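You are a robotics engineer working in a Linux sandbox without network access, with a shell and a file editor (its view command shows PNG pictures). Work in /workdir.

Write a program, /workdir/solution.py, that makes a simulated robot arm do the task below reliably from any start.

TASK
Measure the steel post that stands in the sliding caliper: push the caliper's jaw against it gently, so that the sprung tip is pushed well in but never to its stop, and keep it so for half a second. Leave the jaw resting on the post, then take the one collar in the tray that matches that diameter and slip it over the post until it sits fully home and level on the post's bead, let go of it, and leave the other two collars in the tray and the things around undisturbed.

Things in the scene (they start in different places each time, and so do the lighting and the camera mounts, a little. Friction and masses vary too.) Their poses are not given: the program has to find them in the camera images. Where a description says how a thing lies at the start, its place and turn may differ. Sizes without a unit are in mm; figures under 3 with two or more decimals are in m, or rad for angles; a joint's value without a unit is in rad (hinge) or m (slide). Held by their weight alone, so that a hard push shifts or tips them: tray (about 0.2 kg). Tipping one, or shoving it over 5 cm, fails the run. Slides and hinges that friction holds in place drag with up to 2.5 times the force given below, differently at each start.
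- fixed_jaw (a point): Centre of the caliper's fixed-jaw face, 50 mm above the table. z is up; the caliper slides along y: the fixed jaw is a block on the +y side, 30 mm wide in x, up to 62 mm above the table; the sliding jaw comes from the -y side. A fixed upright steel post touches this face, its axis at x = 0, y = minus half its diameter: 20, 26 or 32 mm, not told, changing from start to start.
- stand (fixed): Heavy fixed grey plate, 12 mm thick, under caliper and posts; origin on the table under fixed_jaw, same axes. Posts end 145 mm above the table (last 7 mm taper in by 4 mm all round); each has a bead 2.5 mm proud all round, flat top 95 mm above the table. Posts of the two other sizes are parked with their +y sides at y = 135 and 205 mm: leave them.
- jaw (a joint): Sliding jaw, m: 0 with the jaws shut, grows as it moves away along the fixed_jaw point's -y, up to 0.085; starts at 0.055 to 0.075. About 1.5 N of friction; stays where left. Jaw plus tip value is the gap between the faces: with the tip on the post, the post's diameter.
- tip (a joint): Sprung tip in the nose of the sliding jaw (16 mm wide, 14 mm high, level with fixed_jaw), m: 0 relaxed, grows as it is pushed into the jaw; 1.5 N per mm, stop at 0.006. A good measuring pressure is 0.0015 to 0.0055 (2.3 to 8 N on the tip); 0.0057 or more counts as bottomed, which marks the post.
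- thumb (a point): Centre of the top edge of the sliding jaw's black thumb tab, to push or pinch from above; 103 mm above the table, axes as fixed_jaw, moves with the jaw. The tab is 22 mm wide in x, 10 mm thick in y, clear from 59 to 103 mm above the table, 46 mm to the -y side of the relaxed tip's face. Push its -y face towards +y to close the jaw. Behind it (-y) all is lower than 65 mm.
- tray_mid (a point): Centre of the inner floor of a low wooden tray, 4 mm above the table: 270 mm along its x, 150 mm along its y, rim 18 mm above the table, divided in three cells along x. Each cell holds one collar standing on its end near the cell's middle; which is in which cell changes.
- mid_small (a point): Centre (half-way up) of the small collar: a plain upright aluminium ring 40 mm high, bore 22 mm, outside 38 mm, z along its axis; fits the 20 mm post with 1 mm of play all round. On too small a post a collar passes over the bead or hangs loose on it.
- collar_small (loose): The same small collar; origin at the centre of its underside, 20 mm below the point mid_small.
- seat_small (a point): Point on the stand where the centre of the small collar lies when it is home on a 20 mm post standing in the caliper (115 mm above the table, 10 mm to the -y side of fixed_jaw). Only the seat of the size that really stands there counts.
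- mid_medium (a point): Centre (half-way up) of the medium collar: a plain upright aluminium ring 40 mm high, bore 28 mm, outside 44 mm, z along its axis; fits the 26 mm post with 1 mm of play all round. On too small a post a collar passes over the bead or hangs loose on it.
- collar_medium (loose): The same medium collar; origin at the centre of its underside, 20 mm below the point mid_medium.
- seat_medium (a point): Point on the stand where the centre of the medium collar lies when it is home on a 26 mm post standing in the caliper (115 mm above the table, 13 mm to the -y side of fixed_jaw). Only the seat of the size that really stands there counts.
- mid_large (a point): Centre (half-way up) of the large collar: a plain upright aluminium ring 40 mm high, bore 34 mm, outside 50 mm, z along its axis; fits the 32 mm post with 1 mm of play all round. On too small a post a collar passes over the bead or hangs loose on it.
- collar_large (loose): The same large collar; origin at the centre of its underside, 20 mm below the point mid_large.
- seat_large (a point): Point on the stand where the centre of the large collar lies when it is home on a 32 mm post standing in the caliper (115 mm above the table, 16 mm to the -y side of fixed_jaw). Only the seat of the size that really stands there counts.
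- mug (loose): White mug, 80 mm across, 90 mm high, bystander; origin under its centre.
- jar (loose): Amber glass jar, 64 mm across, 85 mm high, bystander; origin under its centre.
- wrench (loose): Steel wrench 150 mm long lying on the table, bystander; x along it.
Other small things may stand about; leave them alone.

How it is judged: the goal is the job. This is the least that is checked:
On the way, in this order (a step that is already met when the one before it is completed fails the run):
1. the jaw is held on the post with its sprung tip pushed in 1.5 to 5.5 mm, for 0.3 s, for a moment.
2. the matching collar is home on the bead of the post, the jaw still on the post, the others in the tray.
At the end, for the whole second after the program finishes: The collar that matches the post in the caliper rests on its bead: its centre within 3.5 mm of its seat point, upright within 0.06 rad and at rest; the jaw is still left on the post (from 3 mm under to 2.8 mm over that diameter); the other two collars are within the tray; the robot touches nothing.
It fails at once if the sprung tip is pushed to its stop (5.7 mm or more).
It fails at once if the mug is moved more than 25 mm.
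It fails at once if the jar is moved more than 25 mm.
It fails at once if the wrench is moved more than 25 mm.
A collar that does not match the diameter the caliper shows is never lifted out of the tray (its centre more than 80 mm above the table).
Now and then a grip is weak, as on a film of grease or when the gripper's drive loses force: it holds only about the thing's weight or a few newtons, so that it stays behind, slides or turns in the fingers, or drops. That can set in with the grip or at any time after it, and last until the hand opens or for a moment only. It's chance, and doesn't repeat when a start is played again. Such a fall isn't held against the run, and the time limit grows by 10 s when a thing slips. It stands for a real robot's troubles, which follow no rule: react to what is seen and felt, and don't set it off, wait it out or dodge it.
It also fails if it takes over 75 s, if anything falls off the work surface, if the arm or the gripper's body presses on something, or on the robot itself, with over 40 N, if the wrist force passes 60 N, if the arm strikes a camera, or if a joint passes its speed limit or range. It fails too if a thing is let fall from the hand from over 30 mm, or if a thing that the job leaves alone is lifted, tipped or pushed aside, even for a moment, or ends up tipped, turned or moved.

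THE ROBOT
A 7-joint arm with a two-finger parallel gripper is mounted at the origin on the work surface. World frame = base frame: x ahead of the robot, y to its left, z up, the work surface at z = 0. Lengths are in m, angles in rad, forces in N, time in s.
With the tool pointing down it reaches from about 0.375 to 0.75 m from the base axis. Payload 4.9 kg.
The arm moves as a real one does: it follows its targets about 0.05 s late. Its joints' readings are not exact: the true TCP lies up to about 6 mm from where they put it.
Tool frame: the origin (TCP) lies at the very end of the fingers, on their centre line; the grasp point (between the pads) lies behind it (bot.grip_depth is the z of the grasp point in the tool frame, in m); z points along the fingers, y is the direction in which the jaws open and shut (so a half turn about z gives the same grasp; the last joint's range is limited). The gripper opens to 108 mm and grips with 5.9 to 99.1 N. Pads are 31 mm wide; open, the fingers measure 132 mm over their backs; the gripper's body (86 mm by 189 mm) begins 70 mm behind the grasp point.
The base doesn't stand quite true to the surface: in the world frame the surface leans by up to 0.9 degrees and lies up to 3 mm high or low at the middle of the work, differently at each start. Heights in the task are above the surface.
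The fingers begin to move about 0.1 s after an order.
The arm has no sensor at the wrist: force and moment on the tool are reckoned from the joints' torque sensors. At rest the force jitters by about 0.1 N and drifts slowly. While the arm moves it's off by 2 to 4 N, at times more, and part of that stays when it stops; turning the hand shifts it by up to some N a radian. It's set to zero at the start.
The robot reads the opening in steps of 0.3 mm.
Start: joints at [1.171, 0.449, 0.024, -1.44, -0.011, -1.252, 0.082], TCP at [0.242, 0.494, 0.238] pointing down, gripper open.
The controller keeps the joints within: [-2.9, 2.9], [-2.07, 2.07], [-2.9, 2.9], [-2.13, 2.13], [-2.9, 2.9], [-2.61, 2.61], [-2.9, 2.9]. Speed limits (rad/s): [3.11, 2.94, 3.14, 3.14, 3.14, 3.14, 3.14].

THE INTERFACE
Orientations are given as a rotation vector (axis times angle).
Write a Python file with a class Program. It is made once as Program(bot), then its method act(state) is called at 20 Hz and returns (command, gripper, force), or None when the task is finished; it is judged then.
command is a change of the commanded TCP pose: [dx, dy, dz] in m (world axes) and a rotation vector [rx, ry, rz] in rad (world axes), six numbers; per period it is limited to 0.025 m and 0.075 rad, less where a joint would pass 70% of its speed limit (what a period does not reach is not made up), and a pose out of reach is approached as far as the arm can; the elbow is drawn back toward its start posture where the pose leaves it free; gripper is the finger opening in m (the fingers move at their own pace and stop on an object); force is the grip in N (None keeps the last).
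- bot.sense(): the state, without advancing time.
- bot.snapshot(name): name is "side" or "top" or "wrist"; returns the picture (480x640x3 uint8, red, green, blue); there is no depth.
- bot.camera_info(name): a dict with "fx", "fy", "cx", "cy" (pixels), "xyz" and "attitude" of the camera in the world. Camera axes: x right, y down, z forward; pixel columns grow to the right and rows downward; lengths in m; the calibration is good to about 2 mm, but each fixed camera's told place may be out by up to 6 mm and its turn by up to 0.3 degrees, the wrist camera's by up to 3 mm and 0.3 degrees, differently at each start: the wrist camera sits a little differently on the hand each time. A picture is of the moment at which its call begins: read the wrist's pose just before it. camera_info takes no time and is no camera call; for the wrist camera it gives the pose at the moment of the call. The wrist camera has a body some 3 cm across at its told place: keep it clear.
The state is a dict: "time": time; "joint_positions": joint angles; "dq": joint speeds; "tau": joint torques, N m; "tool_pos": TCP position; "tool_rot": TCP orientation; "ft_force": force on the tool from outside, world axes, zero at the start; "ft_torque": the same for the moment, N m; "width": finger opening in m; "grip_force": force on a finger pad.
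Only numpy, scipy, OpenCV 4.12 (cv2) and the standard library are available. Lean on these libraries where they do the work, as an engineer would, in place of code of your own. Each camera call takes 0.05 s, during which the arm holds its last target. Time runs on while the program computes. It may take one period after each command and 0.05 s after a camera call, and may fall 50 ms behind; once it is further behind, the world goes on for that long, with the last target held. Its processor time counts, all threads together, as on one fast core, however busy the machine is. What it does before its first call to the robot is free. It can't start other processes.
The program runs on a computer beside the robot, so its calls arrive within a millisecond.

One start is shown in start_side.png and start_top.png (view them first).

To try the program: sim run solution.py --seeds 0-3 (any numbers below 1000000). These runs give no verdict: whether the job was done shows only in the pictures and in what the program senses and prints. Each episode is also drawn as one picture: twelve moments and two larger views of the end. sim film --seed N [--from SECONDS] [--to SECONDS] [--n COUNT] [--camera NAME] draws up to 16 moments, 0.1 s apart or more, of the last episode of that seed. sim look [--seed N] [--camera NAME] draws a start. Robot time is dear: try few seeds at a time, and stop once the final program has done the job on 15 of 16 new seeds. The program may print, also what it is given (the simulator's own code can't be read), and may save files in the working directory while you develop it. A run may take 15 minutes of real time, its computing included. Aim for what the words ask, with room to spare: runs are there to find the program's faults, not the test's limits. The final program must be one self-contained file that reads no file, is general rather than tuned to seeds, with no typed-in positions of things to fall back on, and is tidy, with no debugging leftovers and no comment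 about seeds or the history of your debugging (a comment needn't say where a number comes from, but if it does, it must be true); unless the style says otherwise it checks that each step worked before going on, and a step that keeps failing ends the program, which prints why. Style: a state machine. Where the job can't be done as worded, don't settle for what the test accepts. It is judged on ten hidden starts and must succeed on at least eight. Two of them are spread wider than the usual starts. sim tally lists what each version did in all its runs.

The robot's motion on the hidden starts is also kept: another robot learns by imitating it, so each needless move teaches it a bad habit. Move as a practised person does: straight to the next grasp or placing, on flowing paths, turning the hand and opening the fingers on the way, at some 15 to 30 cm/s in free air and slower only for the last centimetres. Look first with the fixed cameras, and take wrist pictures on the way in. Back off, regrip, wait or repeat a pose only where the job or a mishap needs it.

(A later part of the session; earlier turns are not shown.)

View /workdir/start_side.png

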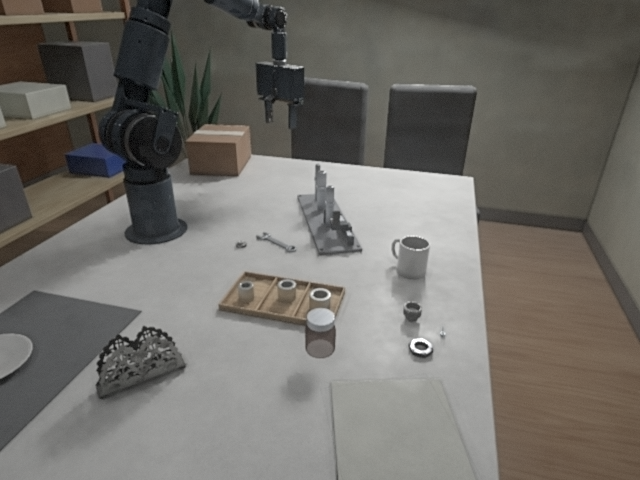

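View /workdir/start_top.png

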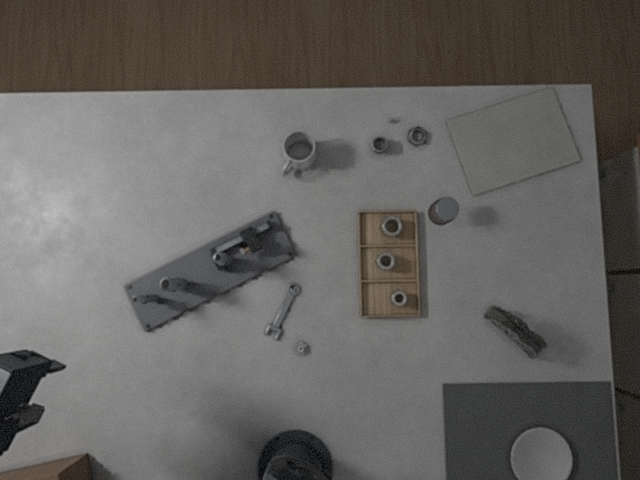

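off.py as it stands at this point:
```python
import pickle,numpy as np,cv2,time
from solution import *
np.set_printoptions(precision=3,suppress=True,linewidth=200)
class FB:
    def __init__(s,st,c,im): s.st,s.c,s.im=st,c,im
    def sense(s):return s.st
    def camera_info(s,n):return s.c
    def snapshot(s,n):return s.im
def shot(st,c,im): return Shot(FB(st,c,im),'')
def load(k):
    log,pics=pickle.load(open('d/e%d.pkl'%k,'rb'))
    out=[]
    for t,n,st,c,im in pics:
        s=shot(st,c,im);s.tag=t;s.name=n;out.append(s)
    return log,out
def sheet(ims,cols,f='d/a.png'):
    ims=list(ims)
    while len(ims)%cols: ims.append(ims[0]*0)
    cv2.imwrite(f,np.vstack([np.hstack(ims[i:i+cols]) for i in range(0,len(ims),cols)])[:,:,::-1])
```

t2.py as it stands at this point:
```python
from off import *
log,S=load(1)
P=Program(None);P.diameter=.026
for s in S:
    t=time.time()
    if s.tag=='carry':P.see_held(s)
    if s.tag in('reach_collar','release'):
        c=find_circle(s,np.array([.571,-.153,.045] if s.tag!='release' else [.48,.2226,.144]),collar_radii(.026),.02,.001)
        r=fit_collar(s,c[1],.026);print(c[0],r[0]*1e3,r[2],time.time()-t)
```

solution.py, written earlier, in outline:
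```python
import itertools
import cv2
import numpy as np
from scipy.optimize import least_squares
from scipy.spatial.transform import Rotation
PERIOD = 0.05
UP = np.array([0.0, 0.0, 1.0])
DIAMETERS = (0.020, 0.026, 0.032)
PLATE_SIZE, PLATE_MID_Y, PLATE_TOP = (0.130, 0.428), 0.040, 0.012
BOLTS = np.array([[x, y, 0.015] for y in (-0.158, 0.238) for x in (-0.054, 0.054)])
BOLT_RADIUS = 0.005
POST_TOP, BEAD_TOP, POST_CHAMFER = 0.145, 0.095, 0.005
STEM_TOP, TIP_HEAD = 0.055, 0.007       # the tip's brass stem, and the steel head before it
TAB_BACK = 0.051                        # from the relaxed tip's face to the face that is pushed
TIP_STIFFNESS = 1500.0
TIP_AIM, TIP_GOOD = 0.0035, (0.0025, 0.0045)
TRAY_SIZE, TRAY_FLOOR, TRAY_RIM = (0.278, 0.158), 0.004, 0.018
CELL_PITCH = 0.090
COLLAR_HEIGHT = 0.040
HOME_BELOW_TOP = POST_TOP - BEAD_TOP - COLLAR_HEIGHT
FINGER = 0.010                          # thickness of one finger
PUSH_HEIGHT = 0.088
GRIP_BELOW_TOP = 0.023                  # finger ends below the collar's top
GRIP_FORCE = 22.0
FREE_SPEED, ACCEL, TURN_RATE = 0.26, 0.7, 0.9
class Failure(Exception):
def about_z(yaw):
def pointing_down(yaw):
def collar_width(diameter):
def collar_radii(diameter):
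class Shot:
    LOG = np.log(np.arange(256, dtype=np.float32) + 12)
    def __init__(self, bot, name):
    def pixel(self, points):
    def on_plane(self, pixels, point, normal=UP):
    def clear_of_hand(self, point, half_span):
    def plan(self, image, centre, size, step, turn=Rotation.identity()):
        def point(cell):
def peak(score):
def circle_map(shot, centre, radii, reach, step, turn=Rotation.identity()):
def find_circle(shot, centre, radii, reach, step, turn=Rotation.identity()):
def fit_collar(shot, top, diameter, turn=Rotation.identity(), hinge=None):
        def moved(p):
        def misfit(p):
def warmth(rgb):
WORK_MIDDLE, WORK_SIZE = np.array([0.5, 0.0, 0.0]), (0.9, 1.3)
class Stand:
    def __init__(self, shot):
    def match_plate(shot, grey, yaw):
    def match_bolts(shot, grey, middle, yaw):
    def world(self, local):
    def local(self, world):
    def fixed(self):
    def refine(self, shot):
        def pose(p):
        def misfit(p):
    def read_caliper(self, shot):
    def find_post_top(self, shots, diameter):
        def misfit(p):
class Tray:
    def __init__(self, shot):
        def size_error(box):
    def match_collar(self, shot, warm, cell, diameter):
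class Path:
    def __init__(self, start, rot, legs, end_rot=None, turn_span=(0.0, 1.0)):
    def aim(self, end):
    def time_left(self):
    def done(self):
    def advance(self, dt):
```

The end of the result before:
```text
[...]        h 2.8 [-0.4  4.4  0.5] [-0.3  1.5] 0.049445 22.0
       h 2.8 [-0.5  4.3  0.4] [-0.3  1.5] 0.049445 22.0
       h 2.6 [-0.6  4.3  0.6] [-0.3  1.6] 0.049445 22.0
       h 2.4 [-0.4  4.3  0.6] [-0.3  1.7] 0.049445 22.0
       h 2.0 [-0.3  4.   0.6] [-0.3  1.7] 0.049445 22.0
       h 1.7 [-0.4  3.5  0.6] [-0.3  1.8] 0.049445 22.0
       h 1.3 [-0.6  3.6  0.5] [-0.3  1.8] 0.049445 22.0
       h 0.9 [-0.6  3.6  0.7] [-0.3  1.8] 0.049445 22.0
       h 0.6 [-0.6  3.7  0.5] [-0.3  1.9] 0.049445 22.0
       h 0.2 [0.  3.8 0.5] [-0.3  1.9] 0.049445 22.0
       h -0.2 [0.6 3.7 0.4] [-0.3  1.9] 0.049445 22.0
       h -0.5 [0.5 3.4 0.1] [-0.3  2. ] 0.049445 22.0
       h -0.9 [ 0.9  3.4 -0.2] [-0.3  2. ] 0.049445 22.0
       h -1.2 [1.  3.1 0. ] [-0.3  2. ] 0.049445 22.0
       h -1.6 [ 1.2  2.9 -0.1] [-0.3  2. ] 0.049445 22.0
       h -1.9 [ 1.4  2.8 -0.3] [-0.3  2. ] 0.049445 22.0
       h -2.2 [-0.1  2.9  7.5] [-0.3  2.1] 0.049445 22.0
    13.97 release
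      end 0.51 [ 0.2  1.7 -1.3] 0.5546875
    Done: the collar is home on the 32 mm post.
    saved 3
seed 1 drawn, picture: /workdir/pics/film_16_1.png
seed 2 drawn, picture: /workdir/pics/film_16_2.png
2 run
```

```bash
cd /workdir; cat > t2.py <<'E'
from off import *
ims=[]
for k,D in ((3,.032),(2,.02)):
  log,S=load(k)
  st=Stand(S[0])
  A=[s for s in S if s.tag=='reach_tab']
  for s in A: st.refine(s)
  for s,i,u in st.sightings: print(round(s.state['time'],2),i,st.local(s.on_plane(u,st.world(BOLTS[i])))*1e3-BOLTS[i]*1e3)
  B=A+[s for s in S if s.tag=='press'][-1:]+[s for s in S if s.tag=='carry'][-4:-2]
  for P,r in (([0,-D/2,.145],D/2-.005),(BOLTS[1],.005),(BOLTS[3],.005)):
   for s in B:
    c=st.world(P);v,_=s.plan(s.rgb,c,(.044,.044),.0002,st.turn);v=cv2.convertScaleAbs(v,alpha=1.3)
    for a in np.arange(0,6.28,.3): cv2.circle(v,(int(110+r/.0002*np.cos(a)),int(110+r/.0002*np.sin(a))),1,(0,255,0),-1)
    ims.append(v)
sheet(ims,8)
E
python3 t2.py
```

View /workdir/d/a.png

```text
  stand score 0.22989702224731445
  stand score 0.25728243589401245
  brass 0.066068314 -0.0045137545
1.32 0 [-0.63   0.938 -0.   ]
1.32 1 [ 0.458  0.085 -0.   ]
1.57 0 [-0.357  0.862 -0.   ]
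1.57 1 [ 0.388 -0.664  0.   ]
1.57 2 [-0.485  0.478 -0.   ]
1.57 3 [ 0.239 -1.689  0.001]
1.82 0 [-0.123  0.313 -0.   ]
1.82 1 [ 0.596 -0.441  0.   ]
1.82 2 [-1.001  0.438 -0.   ]
1.82 3 [ 0.32  -0.149  0.   ]
  stand score 0.355135977268219
  stand score 0.22240394353866577
  brass 0.078805566 -0.0009919147
1.8 0 [ 0.634  0.12  -0.   ]
1.8 1 [ 0.267  0.931 -0.001]
1.8 2 [ 0.312  1.307 -0.002]
1.8 3 [-0.247  0.827 -0.001]
2.05 0 [-0.212 -0.175  0.   ]
2.05 1 [ 0.922  0.366 -0.   ]
2.05 2 [ 0.105  0.462 -0.001]
2.05 3 [ 0.822 -0.138  0.   ]
2.3 0 [-0.972 -0.424  0.   ]
2.3 1 [-1.017 -0.076  0.   ]
2.3 2 [-0.613 -0.181  0.   ]
2.3 3 [-0.344 -1.176  0.001]
2.55 0 [-0.042 -0.908  0.001]
2.55 1 [ 0.06  -0.926  0.001]
```

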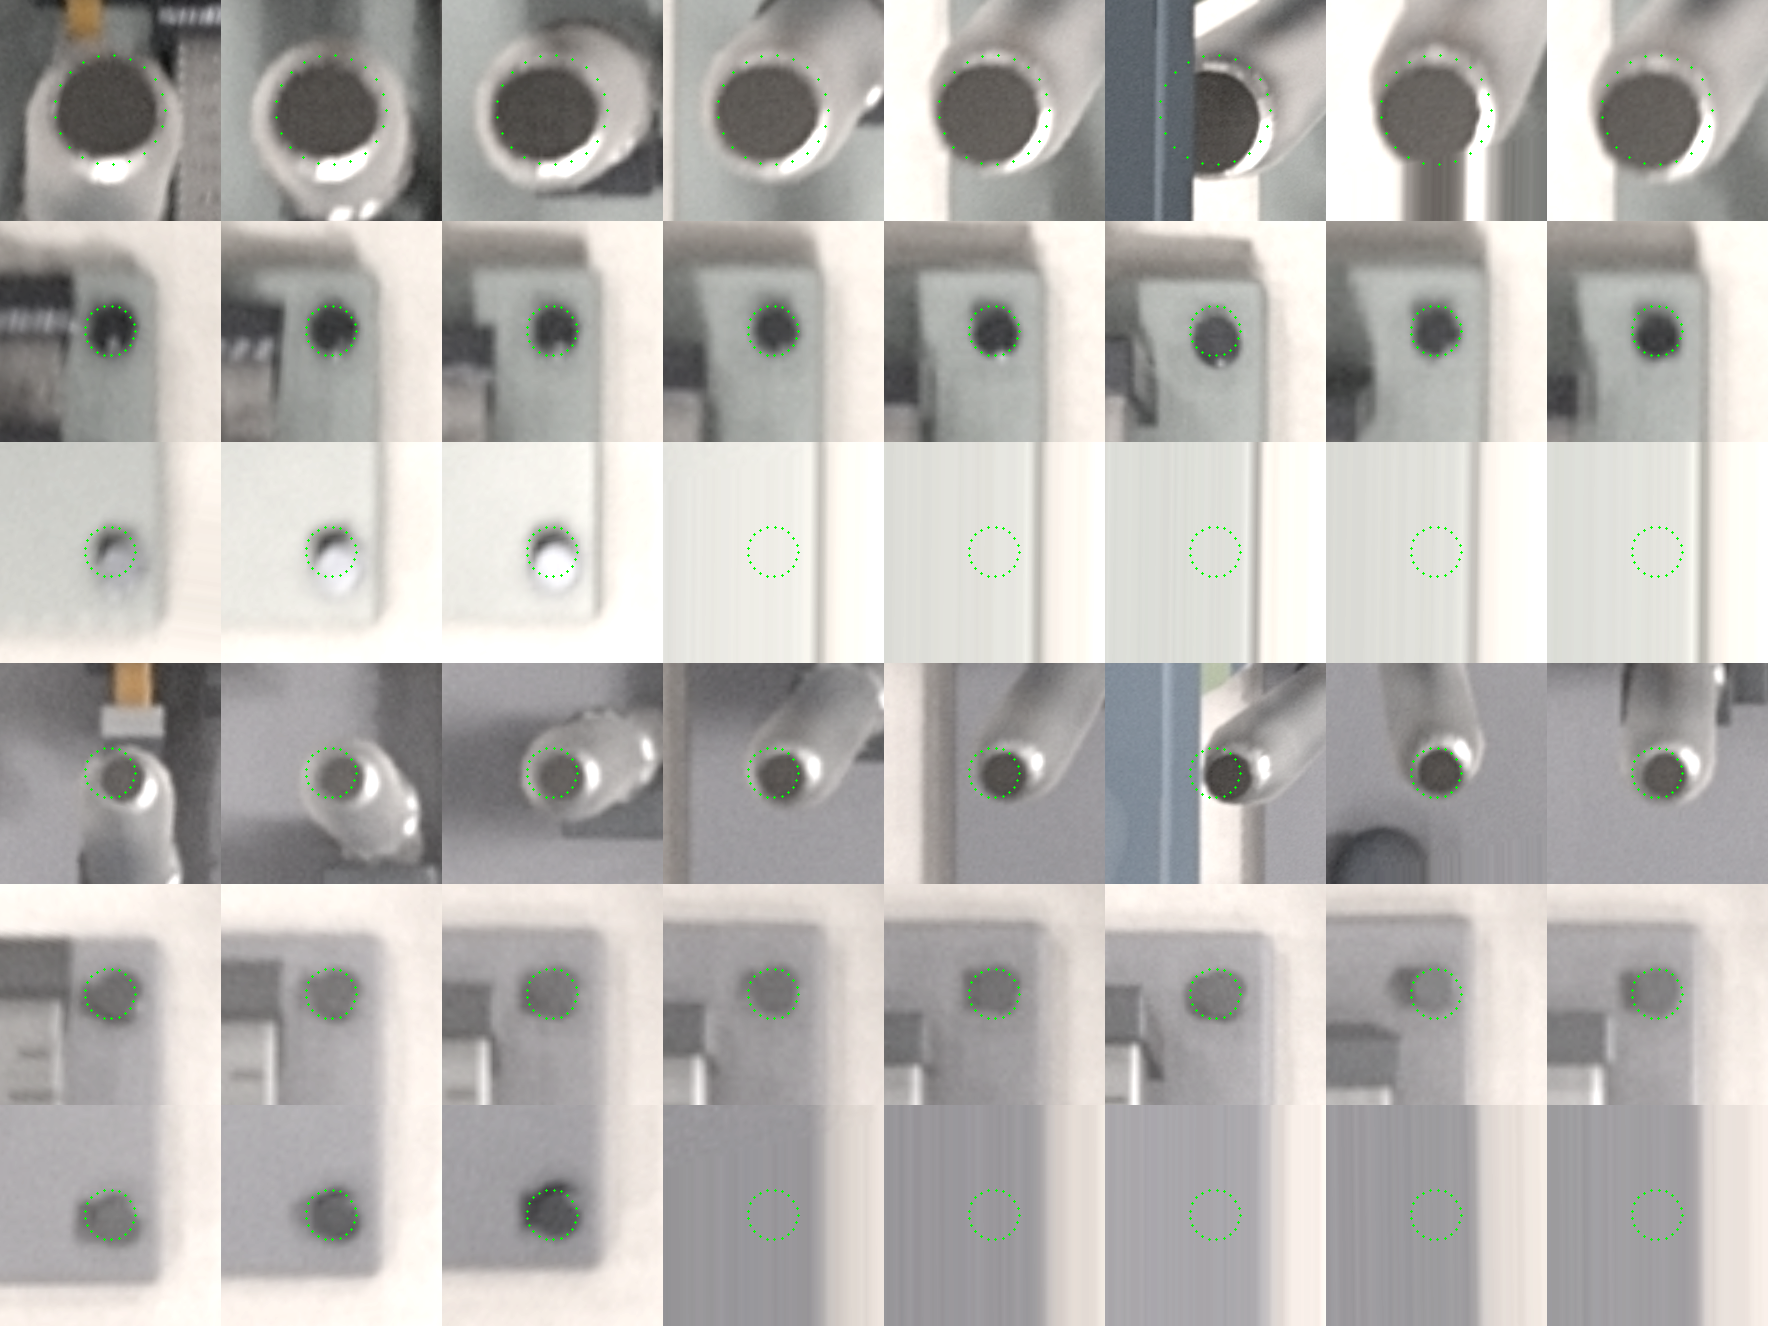

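```bash
cd /workdir; cat > t2.py <<'E'
from off import *
import solution,io,contextlib
for k,D in ((2,.02),(1,.026),(3,.032)):
  log,S=load(k)
  with contextlib.redirect_stdout(io.StringIO()): st=Stand(S[0]);T=Tray(S[0])
  A=[s for s in S if s.tag=='reach_tab']
  for s in A: st.refine(s)
  rs=np.arange(D/2-.007,D/2-.0035,.00025)
  print(D,'disc',[round(1e3*rs[np.argmax([find_circle(s,st.world([0,-D/2,.145]),[r],.005,.0003)[0] for r in rs])],2) for s in A])
  g=[st_ for t,st_,p in log if t=='carry'][0];r=[st_ for t,st_,p in log if t=='release'][0]
  h=st.world([0,-D/2,.135])[2]-r['tool_pos'][2] if k!=1 else .031
  zt=g['tool_pos'][2]+h;print(' held',h,'top',zt)
  for s in [s for s in S if s.tag in('reach_collar','carry','release')][-20:]:
    tcp=s.state['tool_pos'];z={'reach_collar':zt,'carry':tcp[2]+h,'release':st.world([0,-D/2,.135])[2]}[s.tag]
    c={'reach_collar':np.r_[g['tool_pos'][:2],zt],'carry':np.r_[tcp[:2],z],'release':st.world([0,-D/2,.135])}[s.tag]
    sc,c=find_circle(s,c,collar_radii(D),.008,.0007)
    if sc<.3: continue
    t,_,sh=fit_collar(s,c,D,hinge=Rotation.from_rotvec(s.state['tool_rot']).apply([0,1,0]) if s.tag=='carry' else None)
    print('  ',s.tag,'outer-D/2 %.2f'%(1e3*(collar_radii(D)[1]*(s.eye[2]-z)/(s.eye[2]-t[2])-D/2)),round(sh,2))
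E
python3 t2.py
```

```text
0.02 disc [np.float64(4.25), np.float64(4.25), np.float64(4.5), np.float64(4.5), np.float64(4.5)]
 held 0.032739216410760275 top 0.050336590787794365
   reach_collar outer-D/2 7.41 0.8
   reach_collar outer-D/2 7.25 0.83
   carry outer-D/2 7.71 0.69
   carry outer-D/2 7.69 0.71
   carry outer-D/2 7.74 0.67
   carry outer-D/2 7.73 0.69
   carry outer-D/2 7.54 0.72
   carry outer-D/2 7.56 0.7
   carry outer-D/2 7.64 0.7
   carry outer-D/2 7.65 0.68
   carry outer-D/2 7.82 0.68
   release outer-D/2 7.58 0.72
0.026 disc [np.float64(7.25), np.float64(7.25), np.float64(7.25), np.float64(7.25), np.float64(7.5), np.float64(7.5)]
 held 0.031 top 0.04680582287206429
   reach_collar outer-D/2 7.70 0.7
   reach_collar outer-D/2 7.80 0.71
   reach_collar outer-D/2 7.87 0.89
   carry outer-D/2 8.36 0.76
   carry outer-D/2 8.21 0.85
   carry outer-D/2 8.22 0.82
   carry outer-D/2 8.19 0.82
   carry outer-D/2 8.23 0.85
   release outer-D/2 8.20 0.7
0.032 disc [np.float64(10.0), np.float64(9.75), np.float64(9.75), np.float64(9.75), np.float64(10.0)]
 held 0.026063704109367022 top 0.044585923305106204
   reach_collar outer-D/2 7.80 0.72
   reach_collar outer-D/2 7.62 0.74
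   carry outer-D/2 7.83 0.76
   carry outer-D/2 7.82 0.63
   carry outer-D/2 7.72 0.66
   carry outer-D/2 7.73 0.73
   carry outer-D/2 7.80 0.75
   carry outer-D/2 7.92 0.76
   carry outer-D/2 7.79 0.74
   carry outer-D/2 7.85 0.76
   release outer-D/2 7.93 0.6
```

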